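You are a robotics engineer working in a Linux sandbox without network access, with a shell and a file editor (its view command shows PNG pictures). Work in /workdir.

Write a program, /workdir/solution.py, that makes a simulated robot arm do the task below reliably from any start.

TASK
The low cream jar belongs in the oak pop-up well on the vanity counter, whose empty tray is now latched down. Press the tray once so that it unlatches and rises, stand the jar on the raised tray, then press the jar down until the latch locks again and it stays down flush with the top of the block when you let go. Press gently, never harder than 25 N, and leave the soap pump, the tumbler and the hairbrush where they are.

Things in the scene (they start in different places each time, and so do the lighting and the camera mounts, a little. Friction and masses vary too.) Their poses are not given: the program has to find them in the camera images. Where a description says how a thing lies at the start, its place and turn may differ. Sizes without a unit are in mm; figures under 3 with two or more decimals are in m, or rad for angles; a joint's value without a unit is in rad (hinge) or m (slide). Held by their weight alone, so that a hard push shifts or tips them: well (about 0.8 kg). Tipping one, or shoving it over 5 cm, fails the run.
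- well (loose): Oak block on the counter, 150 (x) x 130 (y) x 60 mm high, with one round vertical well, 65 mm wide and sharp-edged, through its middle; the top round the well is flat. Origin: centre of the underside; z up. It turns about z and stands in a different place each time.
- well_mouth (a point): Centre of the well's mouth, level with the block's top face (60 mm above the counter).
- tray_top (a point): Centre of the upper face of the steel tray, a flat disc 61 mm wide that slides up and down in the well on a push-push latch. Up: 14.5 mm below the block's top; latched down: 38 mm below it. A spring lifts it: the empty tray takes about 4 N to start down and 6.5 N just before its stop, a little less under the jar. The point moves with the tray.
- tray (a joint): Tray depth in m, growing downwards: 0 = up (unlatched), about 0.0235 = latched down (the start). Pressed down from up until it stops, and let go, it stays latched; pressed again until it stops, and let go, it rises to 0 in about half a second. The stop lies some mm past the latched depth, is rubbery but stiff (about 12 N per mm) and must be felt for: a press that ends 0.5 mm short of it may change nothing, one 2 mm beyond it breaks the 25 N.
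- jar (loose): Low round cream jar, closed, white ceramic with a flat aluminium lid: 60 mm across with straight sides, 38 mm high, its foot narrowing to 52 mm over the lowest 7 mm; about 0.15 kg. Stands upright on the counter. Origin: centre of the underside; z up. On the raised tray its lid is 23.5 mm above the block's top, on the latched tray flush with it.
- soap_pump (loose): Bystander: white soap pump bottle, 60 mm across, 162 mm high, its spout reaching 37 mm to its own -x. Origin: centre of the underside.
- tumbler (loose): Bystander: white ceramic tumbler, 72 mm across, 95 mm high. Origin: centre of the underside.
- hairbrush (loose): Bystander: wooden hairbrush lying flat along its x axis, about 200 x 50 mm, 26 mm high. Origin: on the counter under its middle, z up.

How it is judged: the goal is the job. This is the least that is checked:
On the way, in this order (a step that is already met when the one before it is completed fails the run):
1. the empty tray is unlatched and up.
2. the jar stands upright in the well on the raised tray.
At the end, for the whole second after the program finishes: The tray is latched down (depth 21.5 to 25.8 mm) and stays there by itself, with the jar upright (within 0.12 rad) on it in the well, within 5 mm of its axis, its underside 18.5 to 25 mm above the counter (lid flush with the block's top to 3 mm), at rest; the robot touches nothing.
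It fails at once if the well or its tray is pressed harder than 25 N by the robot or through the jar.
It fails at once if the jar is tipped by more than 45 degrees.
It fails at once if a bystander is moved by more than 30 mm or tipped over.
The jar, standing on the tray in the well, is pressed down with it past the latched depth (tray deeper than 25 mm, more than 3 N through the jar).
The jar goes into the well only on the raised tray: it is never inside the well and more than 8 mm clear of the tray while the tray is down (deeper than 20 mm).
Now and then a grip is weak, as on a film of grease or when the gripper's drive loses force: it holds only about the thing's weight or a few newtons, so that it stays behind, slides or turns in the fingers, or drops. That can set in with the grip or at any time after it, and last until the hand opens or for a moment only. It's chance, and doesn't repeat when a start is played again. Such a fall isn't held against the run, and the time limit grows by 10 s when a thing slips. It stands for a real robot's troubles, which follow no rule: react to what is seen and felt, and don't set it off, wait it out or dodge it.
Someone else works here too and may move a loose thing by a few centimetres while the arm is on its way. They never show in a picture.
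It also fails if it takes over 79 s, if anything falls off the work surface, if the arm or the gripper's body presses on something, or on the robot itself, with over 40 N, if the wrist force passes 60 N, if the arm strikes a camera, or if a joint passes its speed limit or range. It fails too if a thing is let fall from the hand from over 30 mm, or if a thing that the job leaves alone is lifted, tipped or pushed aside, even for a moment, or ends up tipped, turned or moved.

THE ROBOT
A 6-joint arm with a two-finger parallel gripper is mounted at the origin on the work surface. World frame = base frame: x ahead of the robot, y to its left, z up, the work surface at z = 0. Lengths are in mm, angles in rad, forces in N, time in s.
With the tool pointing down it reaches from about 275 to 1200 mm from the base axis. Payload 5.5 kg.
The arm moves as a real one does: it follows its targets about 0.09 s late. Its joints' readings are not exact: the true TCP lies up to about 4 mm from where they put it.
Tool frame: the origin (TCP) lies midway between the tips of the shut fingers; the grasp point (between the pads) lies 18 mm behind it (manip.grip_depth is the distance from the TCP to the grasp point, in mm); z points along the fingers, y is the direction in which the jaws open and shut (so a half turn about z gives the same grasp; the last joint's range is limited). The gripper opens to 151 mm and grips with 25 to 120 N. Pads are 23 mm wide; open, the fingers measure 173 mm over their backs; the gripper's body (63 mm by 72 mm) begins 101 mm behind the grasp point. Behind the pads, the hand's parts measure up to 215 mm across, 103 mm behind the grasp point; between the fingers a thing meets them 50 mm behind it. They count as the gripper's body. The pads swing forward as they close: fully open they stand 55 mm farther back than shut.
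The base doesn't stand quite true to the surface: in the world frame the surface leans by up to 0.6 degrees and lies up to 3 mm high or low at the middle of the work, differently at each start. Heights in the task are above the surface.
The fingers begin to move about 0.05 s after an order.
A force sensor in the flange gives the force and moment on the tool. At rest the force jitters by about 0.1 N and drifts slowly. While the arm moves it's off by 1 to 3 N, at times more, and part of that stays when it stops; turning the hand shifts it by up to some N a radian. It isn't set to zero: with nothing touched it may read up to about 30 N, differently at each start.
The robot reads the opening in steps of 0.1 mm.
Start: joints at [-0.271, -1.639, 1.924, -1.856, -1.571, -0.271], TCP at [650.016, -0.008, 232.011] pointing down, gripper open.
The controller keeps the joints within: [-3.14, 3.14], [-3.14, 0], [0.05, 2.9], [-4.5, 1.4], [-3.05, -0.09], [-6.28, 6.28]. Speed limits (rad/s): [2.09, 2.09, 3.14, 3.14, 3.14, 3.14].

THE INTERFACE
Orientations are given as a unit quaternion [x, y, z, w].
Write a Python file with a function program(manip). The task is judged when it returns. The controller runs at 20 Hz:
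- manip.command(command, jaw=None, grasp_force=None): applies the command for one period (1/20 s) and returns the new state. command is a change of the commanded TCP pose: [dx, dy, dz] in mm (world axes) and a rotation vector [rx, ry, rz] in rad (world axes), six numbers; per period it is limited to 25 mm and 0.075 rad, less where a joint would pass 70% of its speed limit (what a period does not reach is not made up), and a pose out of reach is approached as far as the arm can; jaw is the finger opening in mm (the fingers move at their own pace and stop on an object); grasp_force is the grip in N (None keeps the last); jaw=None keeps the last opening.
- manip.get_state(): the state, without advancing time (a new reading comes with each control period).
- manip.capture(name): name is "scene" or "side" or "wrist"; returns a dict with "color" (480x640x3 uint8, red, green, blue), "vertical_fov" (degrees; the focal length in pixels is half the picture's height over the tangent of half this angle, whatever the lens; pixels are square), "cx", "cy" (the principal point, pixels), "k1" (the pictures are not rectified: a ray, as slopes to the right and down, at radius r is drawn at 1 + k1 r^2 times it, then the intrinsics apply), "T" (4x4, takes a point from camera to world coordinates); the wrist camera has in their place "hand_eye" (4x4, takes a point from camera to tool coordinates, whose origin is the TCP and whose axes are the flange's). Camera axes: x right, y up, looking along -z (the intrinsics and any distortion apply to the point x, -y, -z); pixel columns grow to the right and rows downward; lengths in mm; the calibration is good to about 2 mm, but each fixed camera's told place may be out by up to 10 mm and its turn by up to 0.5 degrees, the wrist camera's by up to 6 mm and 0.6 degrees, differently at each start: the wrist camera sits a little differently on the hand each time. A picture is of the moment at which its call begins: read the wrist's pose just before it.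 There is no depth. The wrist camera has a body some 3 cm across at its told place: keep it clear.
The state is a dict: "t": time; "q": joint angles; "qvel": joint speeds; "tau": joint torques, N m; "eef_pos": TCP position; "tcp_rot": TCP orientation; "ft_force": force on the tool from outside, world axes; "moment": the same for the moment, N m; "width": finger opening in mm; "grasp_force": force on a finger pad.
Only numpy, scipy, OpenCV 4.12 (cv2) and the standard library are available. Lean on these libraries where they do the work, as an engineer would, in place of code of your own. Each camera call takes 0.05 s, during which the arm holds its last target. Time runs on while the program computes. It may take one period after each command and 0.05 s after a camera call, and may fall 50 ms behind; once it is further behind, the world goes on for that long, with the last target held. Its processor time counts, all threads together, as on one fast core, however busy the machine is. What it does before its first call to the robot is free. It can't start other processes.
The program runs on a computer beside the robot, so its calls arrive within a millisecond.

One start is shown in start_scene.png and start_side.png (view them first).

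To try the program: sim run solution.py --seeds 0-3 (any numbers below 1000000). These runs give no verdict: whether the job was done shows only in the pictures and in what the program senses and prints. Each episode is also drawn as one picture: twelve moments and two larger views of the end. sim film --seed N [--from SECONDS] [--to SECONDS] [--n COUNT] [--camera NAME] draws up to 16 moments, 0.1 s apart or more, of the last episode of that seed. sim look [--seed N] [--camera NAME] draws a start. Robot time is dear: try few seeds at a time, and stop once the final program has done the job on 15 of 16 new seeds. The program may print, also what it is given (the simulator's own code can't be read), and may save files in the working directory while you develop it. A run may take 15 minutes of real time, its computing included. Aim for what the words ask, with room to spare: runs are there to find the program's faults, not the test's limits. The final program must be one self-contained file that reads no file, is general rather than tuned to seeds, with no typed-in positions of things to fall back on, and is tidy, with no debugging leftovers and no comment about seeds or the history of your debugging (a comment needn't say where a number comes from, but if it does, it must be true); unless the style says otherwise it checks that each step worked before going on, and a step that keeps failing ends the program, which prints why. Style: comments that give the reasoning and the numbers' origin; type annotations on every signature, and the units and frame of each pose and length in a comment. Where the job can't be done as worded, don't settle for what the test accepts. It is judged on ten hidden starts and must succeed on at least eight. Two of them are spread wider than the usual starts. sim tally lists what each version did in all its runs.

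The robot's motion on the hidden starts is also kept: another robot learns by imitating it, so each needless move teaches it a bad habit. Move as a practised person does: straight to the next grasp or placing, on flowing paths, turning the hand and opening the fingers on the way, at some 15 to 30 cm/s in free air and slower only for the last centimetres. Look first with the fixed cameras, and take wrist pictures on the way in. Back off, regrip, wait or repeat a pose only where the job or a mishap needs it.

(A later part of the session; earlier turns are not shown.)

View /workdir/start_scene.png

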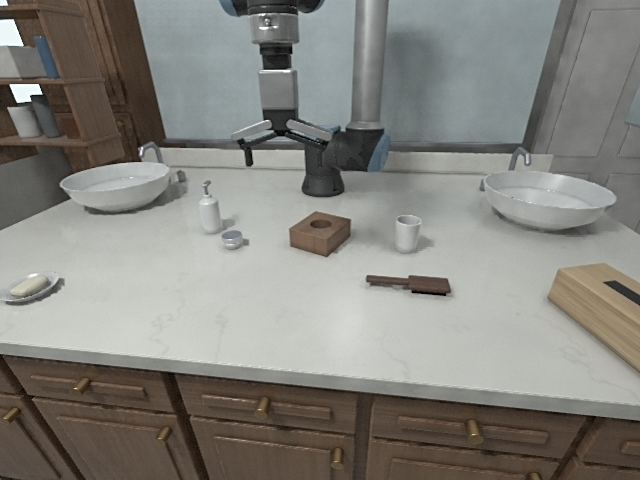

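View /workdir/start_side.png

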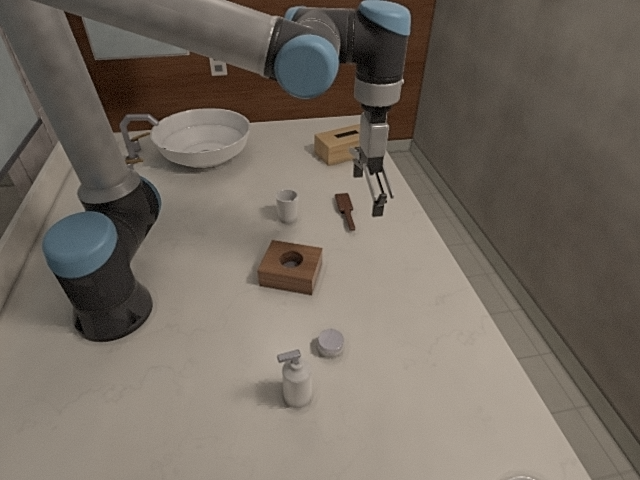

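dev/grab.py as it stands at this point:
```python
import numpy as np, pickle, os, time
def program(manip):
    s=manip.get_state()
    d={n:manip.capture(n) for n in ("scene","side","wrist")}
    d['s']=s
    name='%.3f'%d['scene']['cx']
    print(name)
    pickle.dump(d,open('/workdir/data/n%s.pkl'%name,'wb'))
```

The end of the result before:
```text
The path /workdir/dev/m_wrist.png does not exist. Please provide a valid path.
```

```bash
cd /workdir; mv data/s1.pkl data/s15.pkl; sed -i "s/name='%.3f'%d\['scene'\]\['cx'\]/name='%.4f'%d['scene']['T'][0,3]/" dev/grab.py
sim run dev/grab.py --seeds 1-14 > dev/grab.log
python3 - <<'E'
import re,os
t=open('/workdir/dev/grab.log').read()
for s,n in re.findall(r'seed (\d+):.*?printed:\s+([\d.]+)',t,re.S):
    os.rename(f'/workdir/data/n{n}.pkl',f'/workdir/data/s{s}.pkl')
import pickle,cv2,numpy as np
for c in ('scene','side','wrist'):
    ims=[pickle.load(open(f'/workdir/data/s{i}.pkl','rb'))[c]['color'][:,:,::-1] for i in range(16)]
    if c=='scene': ims=[i[130:370,120:560] for i in ims]
    elif c=='side': ims=[i[130:480,140:540] for i in ims]
    else: ims=[cv2.resize(i,None,fx=.7,fy=.7,interpolation=cv2.INTER_AREA) for i in ims]
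    cv2.imwrite(f'/workdir/dev/m_{c}.png',np.vstack([np.hstack(ims[r*4:r*4+4]) for r in range(4)]))
E
```

View /workdir/dev/m_scene.png

View /workdir/dev/m_side.png

View /workdir/dev/m_wrist.png

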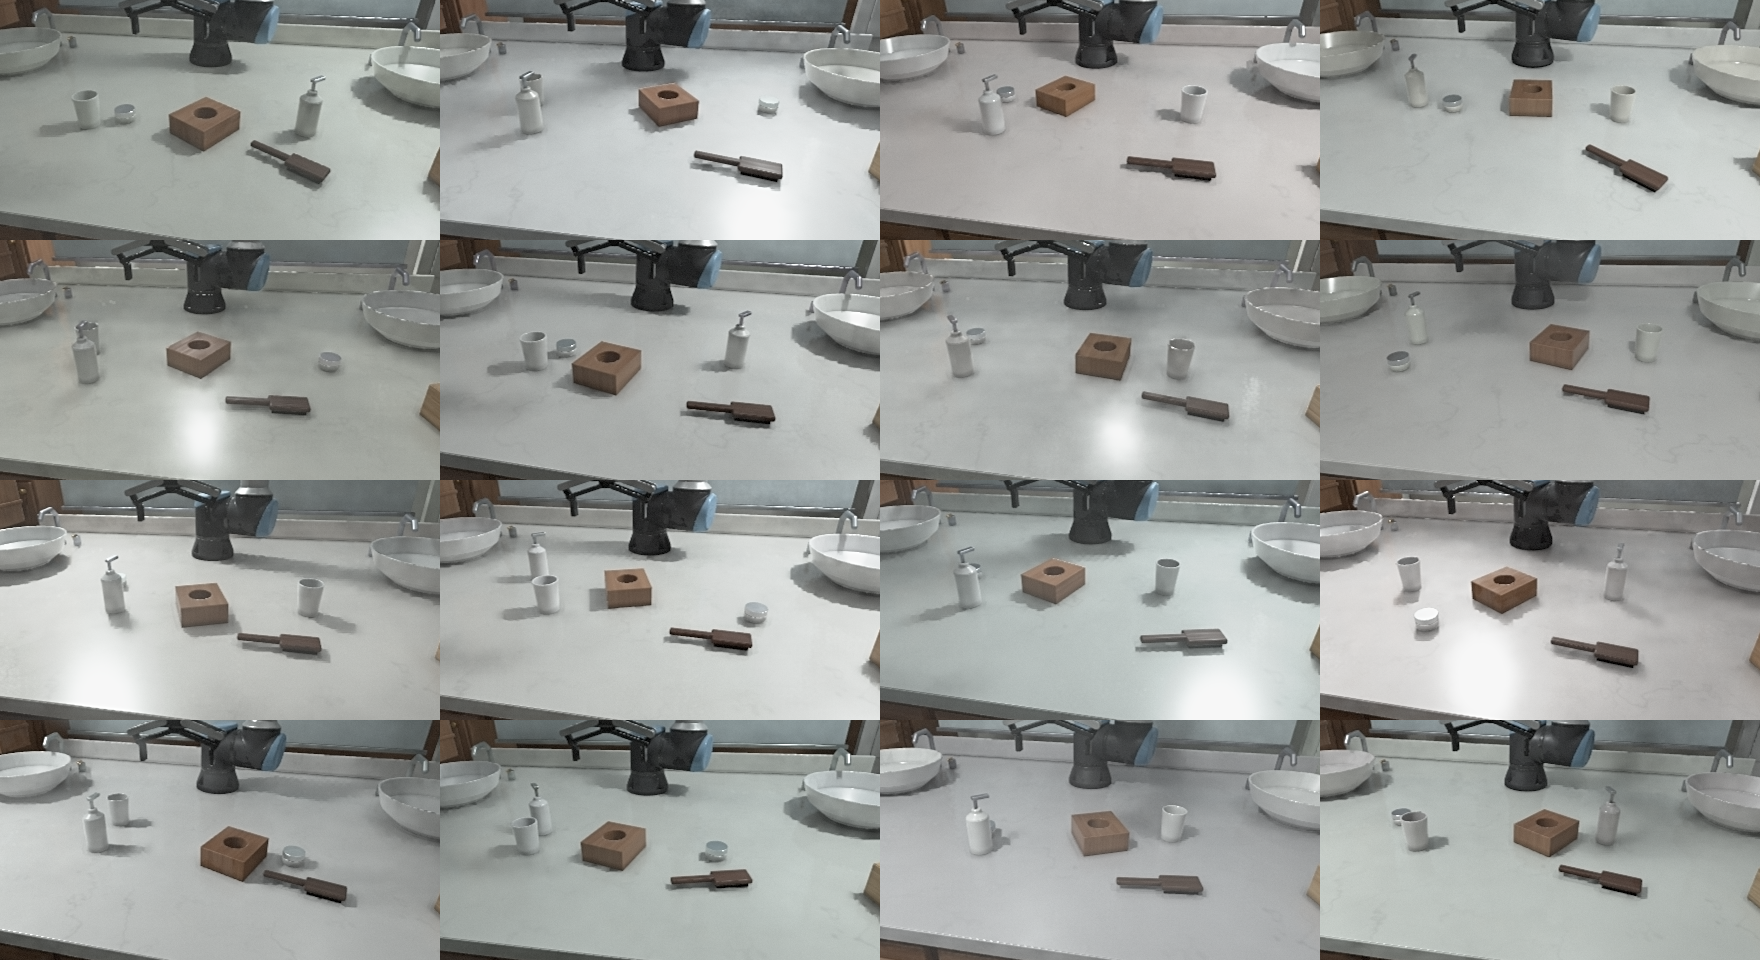

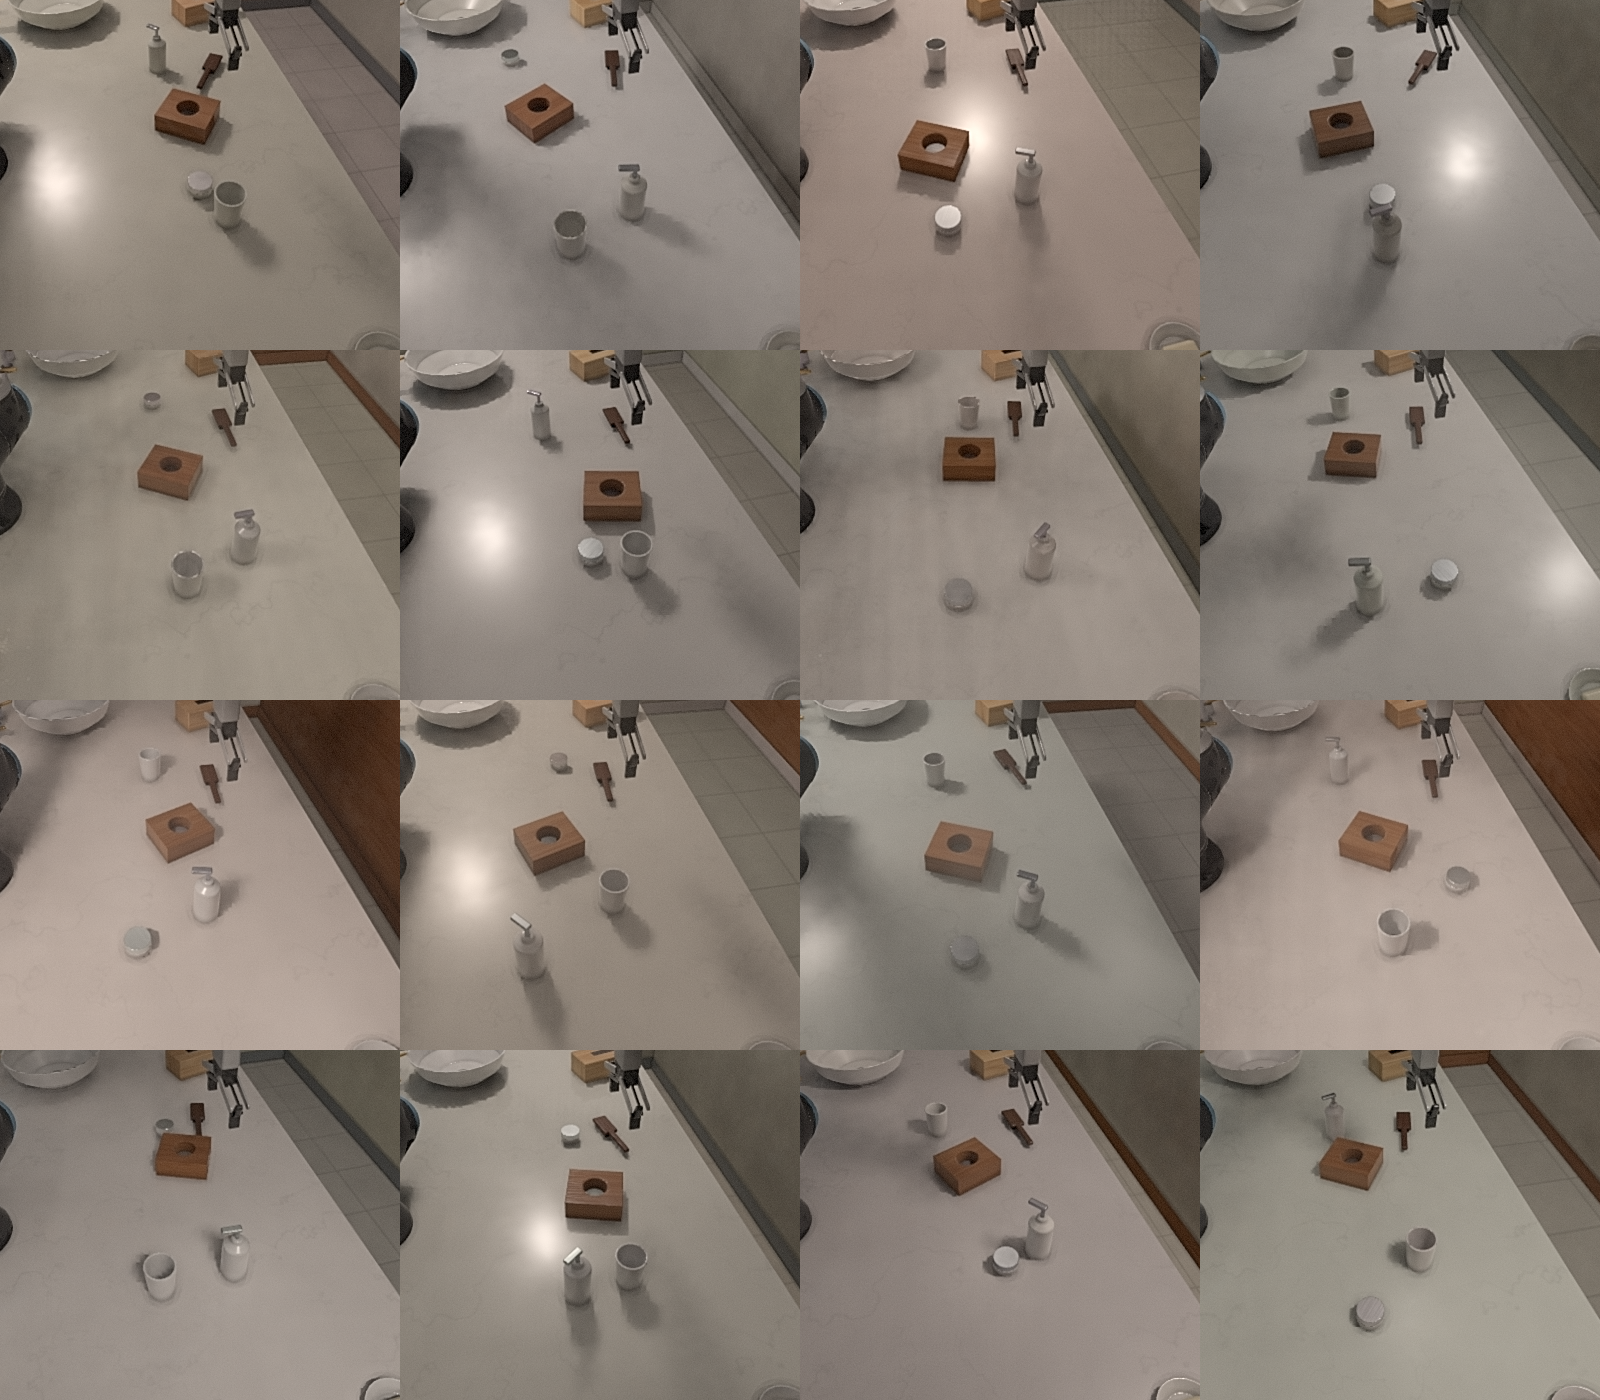

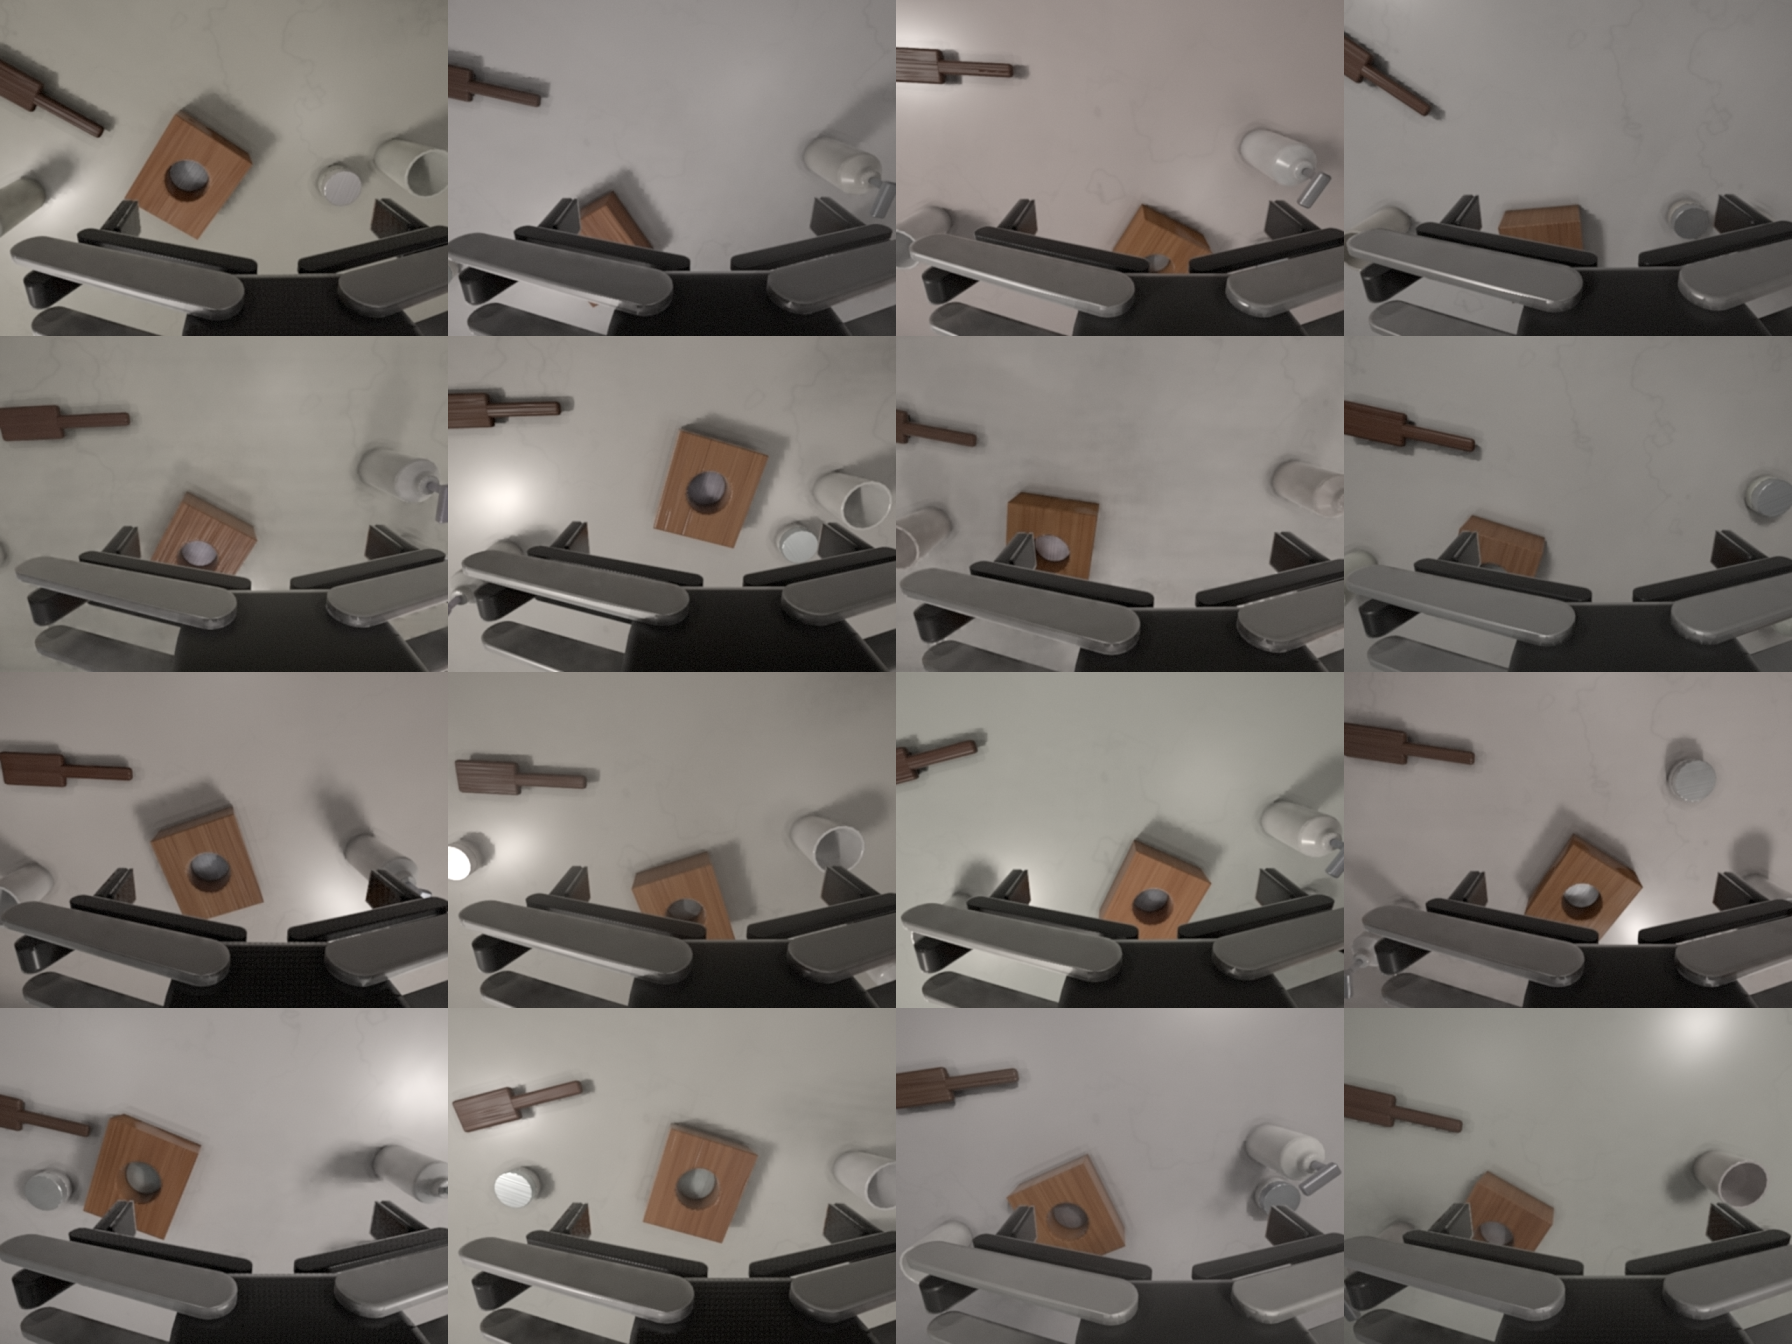

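```bash
cd /workdir; python3 - <<'E'
import pickle,cv2,numpy as np
L=lambda i,c:pickle.load(open(f'/workdir/data/s{i}.pkl','rb'))[c]['color'][:,:,::-1]
z=lambda im:cv2.resize(im,None,fx=4,fy=4,interpolation=cv2.INTER_CUBIC)
a=np.hstack([z(L(0,'scene')[190:290,180:460]),z(L(6,'scene')[190:290,170:310])])
b=np.hstack([z(L(10,'side')[280:430,260:400]),z(L(14,'side')[260:410,300:440]),z(L(0,'side')[240:390,280:420])])
c=np.hstack([z(L(13,'wrist')[200:300,50:190]),z(L(14,'wrist')[210:310,480:620]),z(L(5,'wrist')[170:270,300:440])])
cv2.imwrite('dev/z.png',np.vstack([a,b,c]))
E
```

View /workdir/dev/z.png

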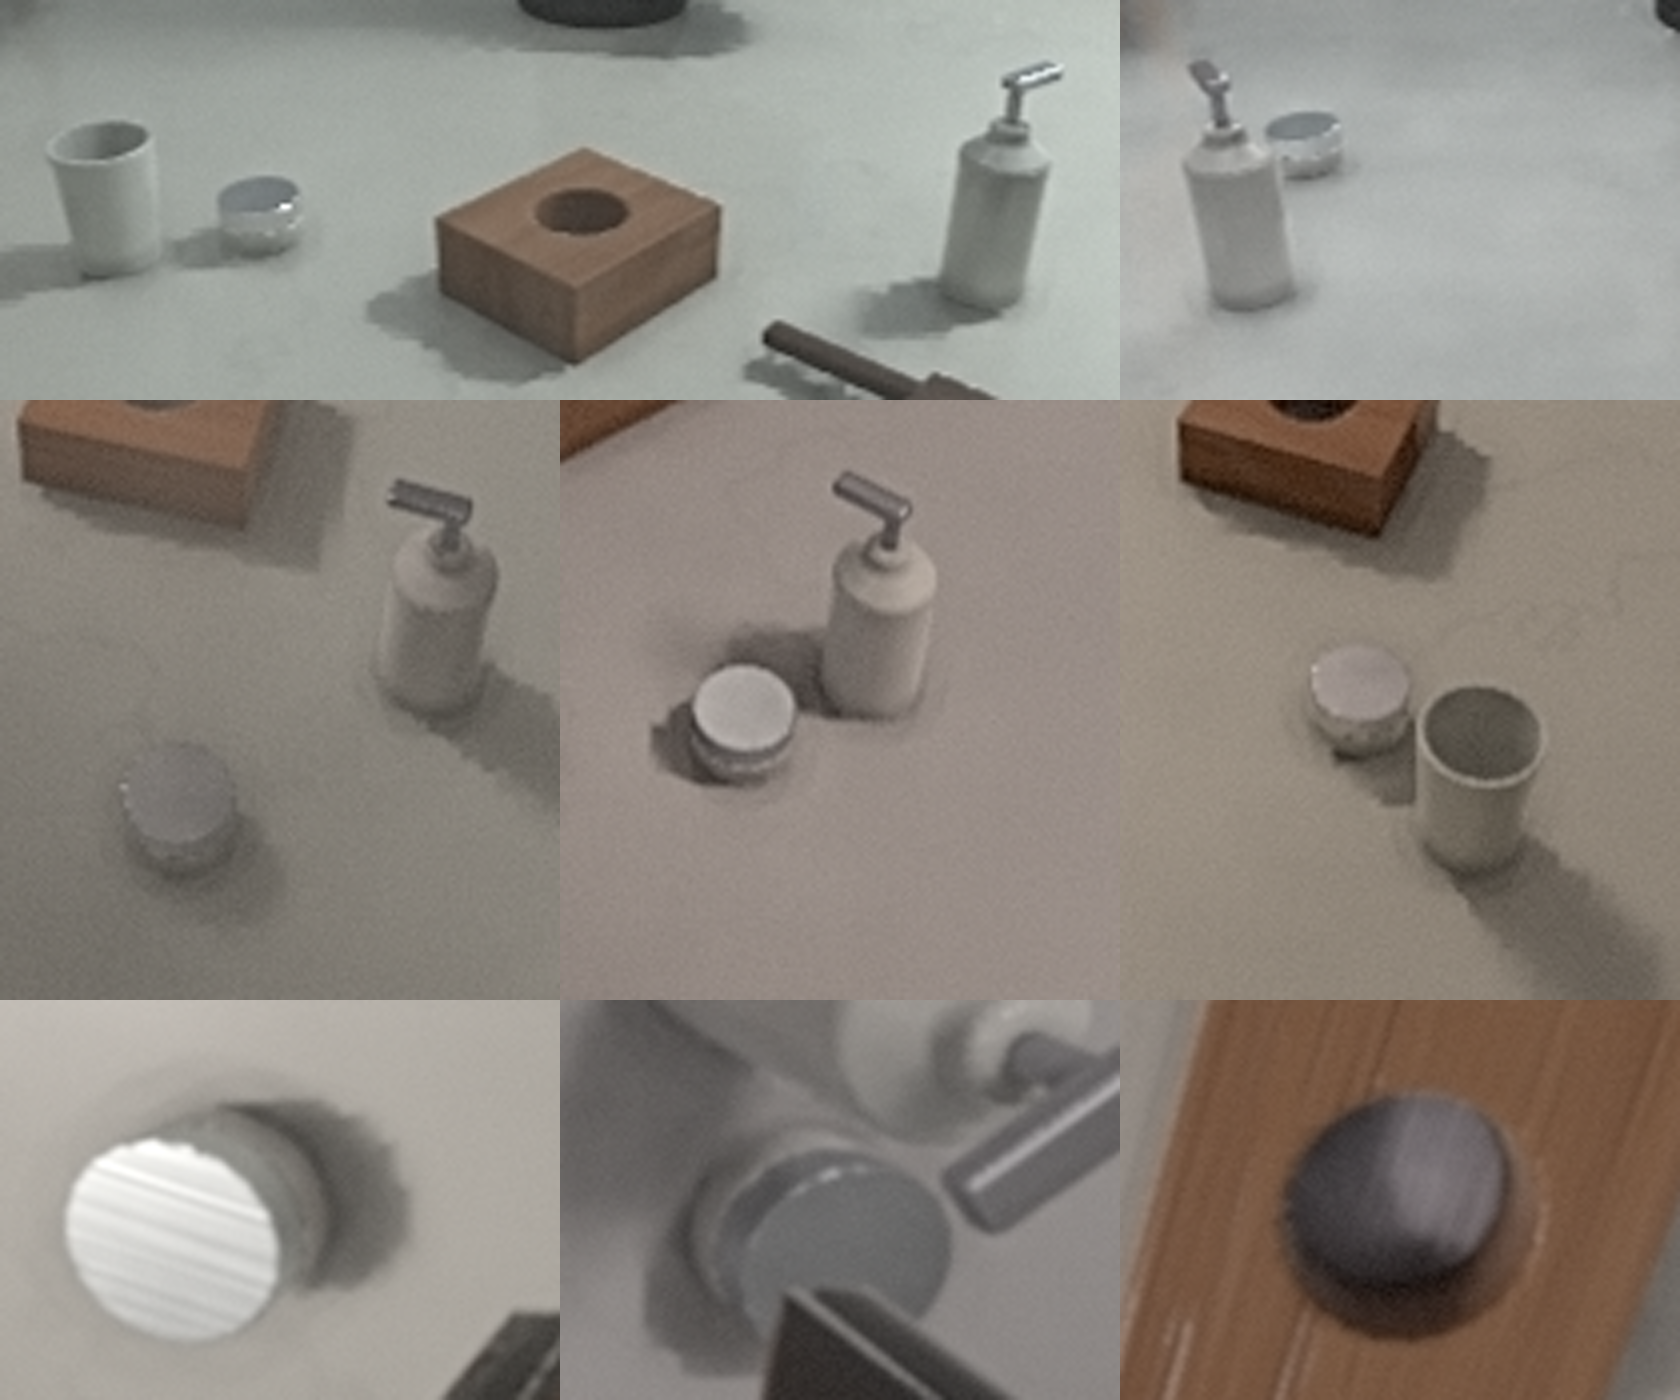

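```bash
cd /workdir; cat > dev/vis.py <<'E'
from __future__ import annotations
from dataclasses import dataclass
from typing import Any, Callable
import cv2
import numpy as np
from scipy.optimize import least_squares
from scipy.spatial.transform import Rotation
cv2.setNumThreads(1)
Array=np.ndarray
BLOCK=np.array([150.,130.,60.]); WELL_R=32.5
UP=np.array([0,0,1.])

class View:
    def __init__(self, shot, pose):
        self.rgb=shot["color"]; h,w=self.rgb.shape[:2]
        self.focal=h/2/np.tan(np.radians(shot["vertical_fov"])/2)
        self.centre=np.array([shot["cx"],shot["cy"]]); self.k1=shot["k1"]
        self.axes=pose[:3,:3]*[1,-1,-1]; self.eye=pose[:3,3].copy()
        r,g,b=cv2.split(cv2.log(cv2.GaussianBlur(self.rgb.astype(np.float32),(0,0),0.8)+20))
        warm=cv2.GaussianBlur(r-b,(0,0),0.8)
        self.warm=warm
        self.feat=cv2.merge([(r+g+b)/3, 2*warm])
        self.open=np.ones((h,w),np.uint8)
        gx=cv2.Sobel(self.feat,cv2.CV_32F,1,0,scale=1/8); gy=cv2.Sobel(self.feat,cv2.CV_32F,0,1,scale=1/8)
        add=np.ones((1,2),np.float32)
        xx,yy,xy=(cv2.transform(p,add) for p in (gx*gx,gy*gy,gx*gy))
        n=xx+yy+0.012**2
        self.grain=cv2.GaussianBlur(cv2.merge([(xx-yy)/n,2*xy/n]),(0,0),0.8)
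    def project(self,P):
        c=(P-self.eye)@self.axes
        s=c[...,:2]/np.maximum(c[...,2:],1.0)
        r2=np.minimum(s[...,:1]**2+s[...,1:]**2,2.0)
        return self.centre+self.focal*s*(1+self.k1*r2)
    def on_plane(self,px,z):
        d=(px-self.centre)/self.focal; s=d
        for _ in range(3): s=d/(1+self.k1*(s*s).sum(-1,keepdims=True))
        ray=np.concatenate([s,np.ones_like(s[...,:1])],-1)@self.axes.T
        return self.eye+ray*(z-self.eye[2])/ray[...,2:]
    def normals(self,P,T):
        px=self.project(P); d=self.project(P+T)-px
        d/=np.sqrt(d[...,:1]**2+d[...,1:]**2)+1e-9
        return px,d[...,::-1]*[1,-1]
    def match(self,P,T):
        px,n=self.normals(P,T)
        g=sample(self.grain,px); seen=sample(self.open,px)
        s=g[...,0]*(n[...,0]**2-n[...,1]**2)+g[...,1]*2*n[...,0]*n[...,1]
        return (s*seen).mean(-1), seen.mean(-1)

def sample(img,px):
    return cv2.remap(img,px.astype(np.float32),None,cv2.INTER_LINEAR)

def ring(r,z,a):
    c,s=np.cos(a),np.sin(a)
    return np.stack([r*c,r*s,z+0*a],-1),np.stack([-s,c,0*a],-1)
def line(p,q,n):
    p,q=np.array(p,float),np.array(q,float)
    return p+np.outer((np.arange(n)+.5)/n,q-p),np.tile((q-p)/np.linalg.norm(q-p),(n,1))
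def join(*parts): return np.vstack([p[0] for p in parts]),np.vstack([p[1] for p in parts])
def arc(half,n): return np.linspace(-half,half,n)
def circle(n): return np.arange(n)*2*np.pi/n
def flanks(r0,z0,r1,z1,n): return join(*(line((0,s*r0,z0),(0,s*r1,z1),n) for s in (1,-1)))
JAR=join(ring(30,38,circle(20)),flanks(30,8,30,36,3),ring(27,1,arc(1.0,6)))
TUMBLER=join(ring(34,95,circle(18)),flanks(30,3,36,92,8),ring(30,0,arc(1.1,6)))
PUMP=join(flanks(30,3,30,100,9),ring(30,0,arc(1.1,6)),ring(30,104,arc(1.3,6)),flanks(30,106,13,122,2),flanks(5,130,5,150,2))
def turned(V,yaw):
    c,s=np.cos(yaw)[...,None],np.sin(yaw)[...,None]
    return np.stack([c*V[:,0]-s*V[:,1],s*V[:,0]+c*V[:,1],V[:,2]+0*c],-1)
def match_round(view,model,at):
    d=view.eye-at; yaw=np.arctan2(d[:,1],d[:,0])
    return view.match(turned(model[0],yaw)+at[:,None],turned(model[1],yaw))
def grid(c,hx,hy,step):
    x,y=np.meshgrid(np.arange(-hx,hx+.1,step),np.arange(-hy,hy+.1,step))
    return c+np.stack([x.ravel(),y.ravel(),0*x.ravel()],-1)

CORNERS=np.array([[1,1,0],[-1,1,0],[-1,-1,0],[1,-1,0]])*BLOCK/2
def block_outline(eye,n):
    """eye in block frame"""
    top=UP*BLOCK[2]; parts=[ring(WELL_R,BLOCK[2],circle(2*n))]
    faces=[(eye-(CORNERS[i]+CORNERS[i-1])/2)@(CORNERS[i]+CORNERS[i-1])>0 for i in range(4)]
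    for i in range(4):
        a,b=CORNERS[i-1],CORNERS[i]
        parts.append(line(a+top,b+top,n))
        if faces[i]: parts.append(line(a,b,n))
        if faces[i]!=faces[i-1]: parts.append(line(a,a+top,n//2))
    return join(*parts)
def search_block(view,c,reach,step):
    best=(-1,None)
    at=grid(c,reach,reach,step)
    for yaw in np.arange(0,np.pi,np.pi/30):
        R=Rotation.from_rotvec(UP*yaw).as_matrix()
        P,T=block_outline((view.eye-c)@R,6)
        s,_=view.match(P@R.T+at[:,None],T@R.T)
        if s.max()>best[0]: best=(s.max(),np.append(at[s.argmax()],yaw))
    return best
E
cat > dev/t1.py <<'E'
import sys,pickle,time; sys.path.insert(0,'dev')
from vis import *
tiles={'scene':[],'side':[]}
for i in range(16):
    d=pickle.load(open(f'data/s{i}.pkl','rb')); t0=time.process_time()
    V=[View(d[c],d[c]['T']) for c in('scene','side')]
    t1=time.process_time()
    G=grid(np.array([575,0,0.]),275,450,10)
    body=grid(UP*50,45,45,30)
    w=0
    for v in V:
        wv=sample(v.warm,v.project(G[:,None]+body)); w=w+np.clip(wv-np.median(wv),0,.3).mean(1)
    c=G[w.argmax()]
    B=[search_block(v,c,32,4) for v in V]
    t2=time.process_time()
    b=(B[0][1]+B[1][1])/2
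    for v,bb in zip(V,B): v.eye[:2]+=(b-bb[1])[:2]
    G=grid(np.array([575,0,0.]),275,450,5)
    out=[]
    ims=[v.rgb[:,:,::-1].copy() for v in V]
    ims=[cv2.resize(m,None,fx=2,fy=2) for m in ims]
    for m,col in ((PUMP,(0,0,255)),(TUMBLER,(0,255,0)),(JAR,(255,0,0))):
        S=[match_round(v,m,G)[0] for v in V]; s=S[0]+S[1]; k=s.argmax()
        s2=s[np.linalg.norm(G-G[k],axis=1)>40].max()
        out.append(f'{G[k][:2]} {S[0][k]:.2f} {S[1][k]:.2f} /{s2:.2f}')
        for v,im in zip(V,ims):
            dd=v.eye-G[k]
            for p in v.project(turned(m[0],np.array(np.arctan2(dd[1],dd[0])))+G[k]): cv2.circle(im,tuple(np.round(p*2+.5).astype(int)),1,col,-1)
    print(i,c[:2],[(round(float(s),2),p.round(2).tolist()) for s,p in B],out,'%.2f %.2f %.2f'%(t1-t0,t2-t1,time.process_time()-t2))
    tiles['scene'].append(ims[0][340:620,320:960]);tiles['side'].append(ims[1][280:880,400:880])
cv2.imwrite('dev/a.png',np.vstack([np.hstack(tiles['scene'][r*3:r*3+3]) for r in range(5)]))
cv2.imwrite('dev/b.png',np.vstack([np.hstack(tiles['side'][r*4:r*4+4]) for r in range(2)]))
E
OMP_NUM_THREADS=1 python3 dev/t1.py
```

View /workdir/dev/a.png

View /workdir/dev/b.png

```text
0 [570.  70.] [(0.88, [562.0, 70.0, 0.0, 2.62]), (0.9, [582.0, 74.0, 0.0, 2.51])] ['[530. 360.] 0.60 0.61 /0.55', '[ 595. -265.] 0.37 0.63 /0.69', '[ 555. -170.] 0.52 0.57 /0.64'] 0.02 0.12 0.79
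1 [460. 130.] [(0.87, [468.0, 134.0, 0.0, 0.52]), (0.9, [448.0, 122.0, 0.0, 0.52])] ['[ 625. -230.] 0.52 0.47 /0.46', '[ 465. -295.] 0.31 0.53 /0.62', '[400. 440.] 0.41 0.68 /0.83'] 0.02 0.12 0.70
2 [450. -40.] [(0.81, [442.0, -28.0, 0.0, 2.62]), (0.88, [434.0, -32.0, 0.0, 2.62])] ['[ 640. -195.] 0.47 0.63 /1.03', '[495. 355.] 0.43 0.62 /0.62', '[ 440. -240.] 0.41 0.77 /0.83'] 0.02 0.13 0.68
3 [440.  60.] [(0.73, [448.0, 60.0, 0.0, 0.1]), (0.89, [440.0, 48.0, 0.0, 0.1])] ['[ 490. -310.] 0.56 0.50 /0.92', '[490. 320.] 0.56 0.78 /0.69', '[ 510. -185.] 0.64 0.55 /0.76'] 0.02 0.13 0.73
4 [500.  70.] [(0.88, [484.0, 58.0, 0.0, 2.62]), (0.9, [504.0, 58.0, 0.0, 2.62])] ['[ 640. -240.] 0.64 0.26 /0.56', '[ 615. -255.] 0.50 0.12 /0.59', '[475. 450.] 0.59 0.60 /0.74'] 0.02 0.13 0.73
5 [600. -40.] [(0.89, [616.0, -36.0, 0.0, 2.93]), (0.92, [612.0, -28.0, 0.0, 2.93])] ['[475. 315.] 0.56 0.64 /0.67', '[ 610. -245.] 0.51 0.55 /0.68', '[ 515. -190.] 0.51 0.67 /0.74'] 0.02 0.14 0.68
6 [510. 120.] [(0.87, [526.0, 128.0, 0.0, 3.04]), (0.89, [530.0, 140.0, 0.0, 3.04])] ['[560. 340.] 0.62 0.49 /1.03', '[555. 340.] 0.65 0.57 /0.61', '[ 440. -305.] 0.52 0.47 /0.85'] 0.02 0.12 0.67
7 [470. 140.] [(0.79, [462.0, 152.0, 0.0, 2.83]), (0.93, [470.0, 152.0, 0.0, 2.83])] ['[460. 395.] 0.25 0.48 /0.73', '[460. 400.] 0.44 0.57 /0.57', '[ 600. -300.] 0.68 0.67 /0.70'] 0.02 0.12 0.64
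8 [560.  40.] [(0.91, [572.0, 44.0, 0.0, 0.31]), (0.85, [548.0, 24.0, 0.0, 0.31])] ['[ 580. -220.] 0.59 0.61 /0.74', '[520. 340.] 0.52 0.56 /0.70', '[625.  25.] 0.39 0.39 /0.72'] 0.02 0.11 0.63
9 [480.  10.] [(0.89, [476.0, 6.0, 0.0, 0.31]), (0.93, [464.0, 2.0, 0.0, 0.31])] ['[ 395. -320.] 0.40 0.51 /0.80', '[ 600. -195.] 0.56 0.55 /0.55', '[545. 380.] 0.61 0.54 /0.79'] 0.01 0.11 0.63
10 [480. -20.] [(0.89, [496.0, -28.0, 0.0, 2.72]), (0.92, [492.0, -20.0, 0.0, 2.72])] ['[460. 310.] 0.56 0.54 /0.95', '[455. 310.] 0.70 0.51 /0.52', '[495.  -5.] 0.10 0.73 /0.75'] 0.01 0.12 0.66
11 [520.   0.] [(0.9, [504.0, -4.0, 0.0, 2.62]), (0.85, [504.0, 4.0, 0.0, 2.62])] ['[435. 325.] 0.55 0.56 /0.91', '[ 500. -305.] 0.72 0.61 /0.59', '[ 695. -160.] 0.61 0.56 /0.70'] 0.02 0.11 0.63
12 [600. 170.] [(0.8, [604.0, 146.0, 0.0, 2.72]), (0.76, [580.0, 146.0, 0.0, 2.72])] ['[ 615. -245.] 0.48 0.47 /0.92', '[ 440. -255.] 0.52 0.68 /0.68', '[565. 305.] 0.43 0.44 /0.60'] 0.01 0.11 0.61
13 [590. -20.] [(0.83, [582.0, -8.0, 0.0, 2.83]), (0.9, [574.0, -12.0, 0.0, 2.83])] ['[ 480. -275.] 0.45 0.56 /0.79', '[ 600. -265.] 0.45 0.56 /0.46', '[565. 275.] 0.69 0.63 /0.75'] 0.02 0.11 0.65
14 [520. 100.] [(0.81, [536.0, 104.0, 0.0, 0.42]), (0.8, [524.0, 92.0, 0.0, 0.42])] ['[ 650. -210.] 0.57 0.56 /0.69', '[470. 310.] 0.59 0.53 /0.55', '[ 560. -235.] 0.12 0.63 /0.65'] 0.02 0.12 0.64
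15 [490. 140.] [(0.8, [510.0, 132.0, 0.0, 2.62]), (0.85, [494.0, 124.0, 0.0, 2.62])] ['[475. 305.] 0.49 0.31 /0.71', '[ 610. -220.] 0.42 0.52 /0.49', '[ 470. -335.] 0.30 0.56 /0.66'] 0.01 0.12 0.71
```

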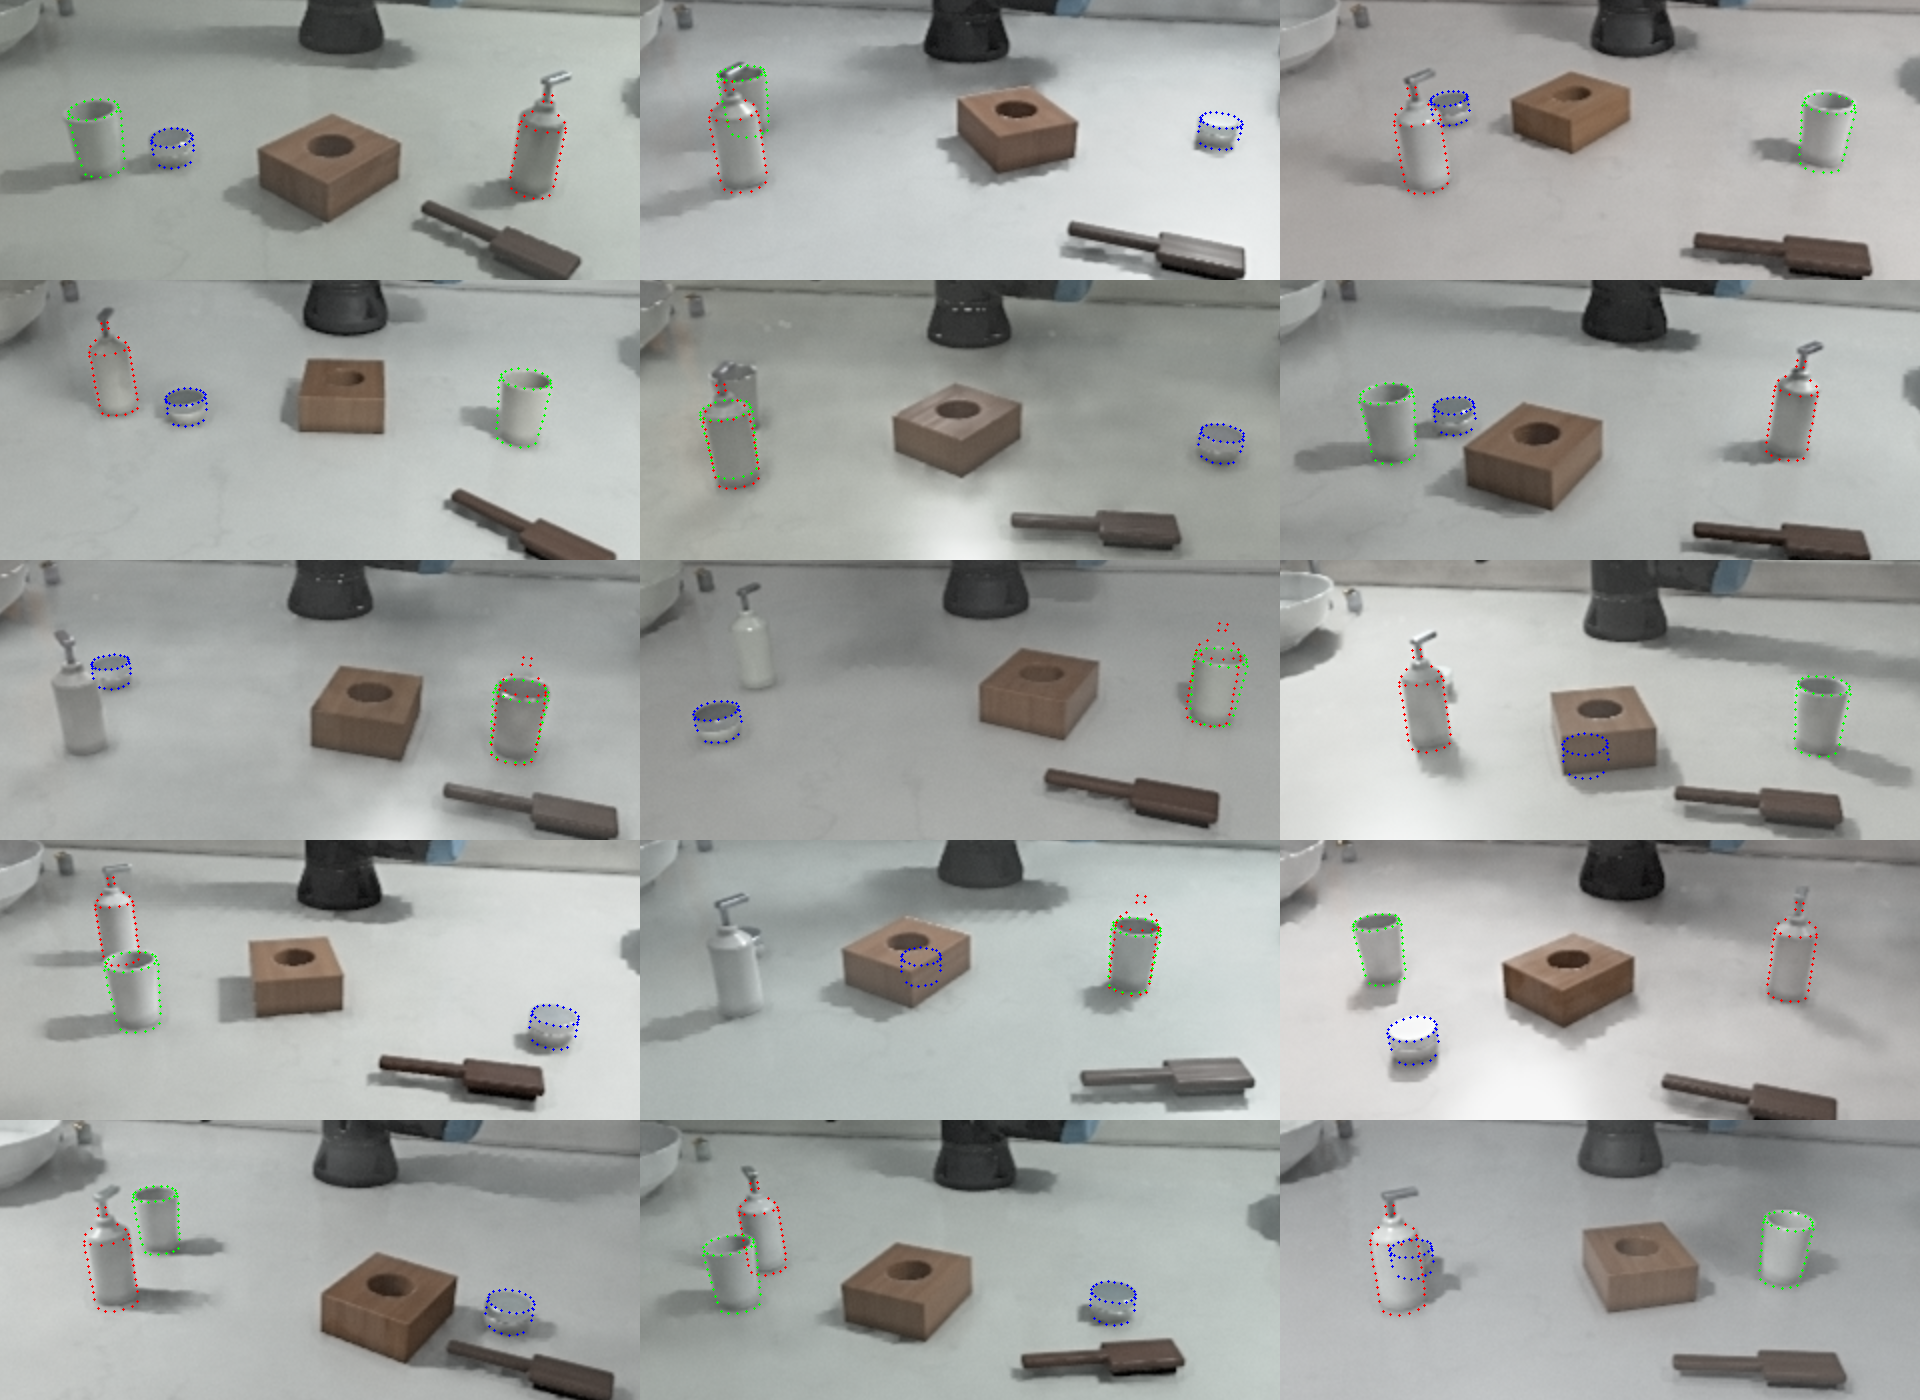

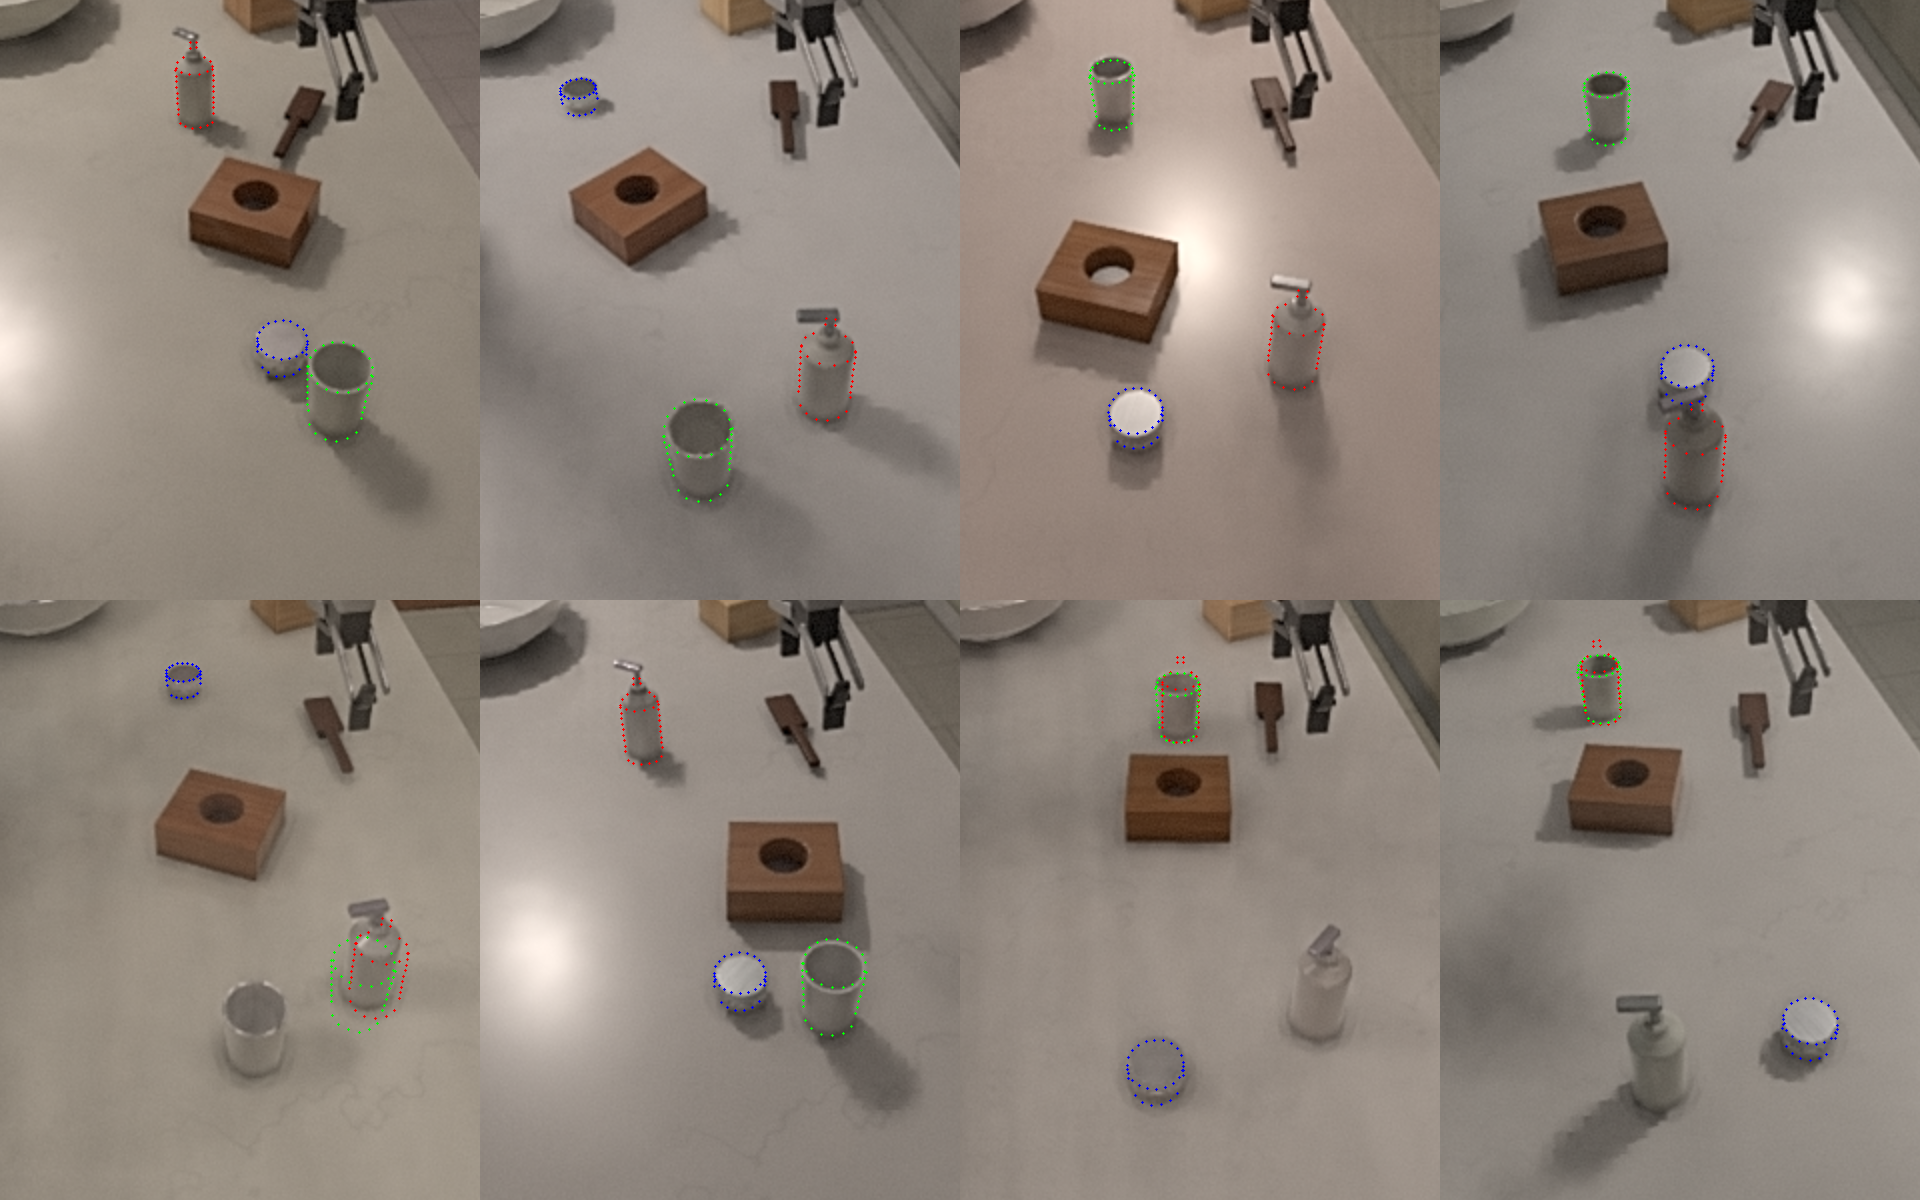

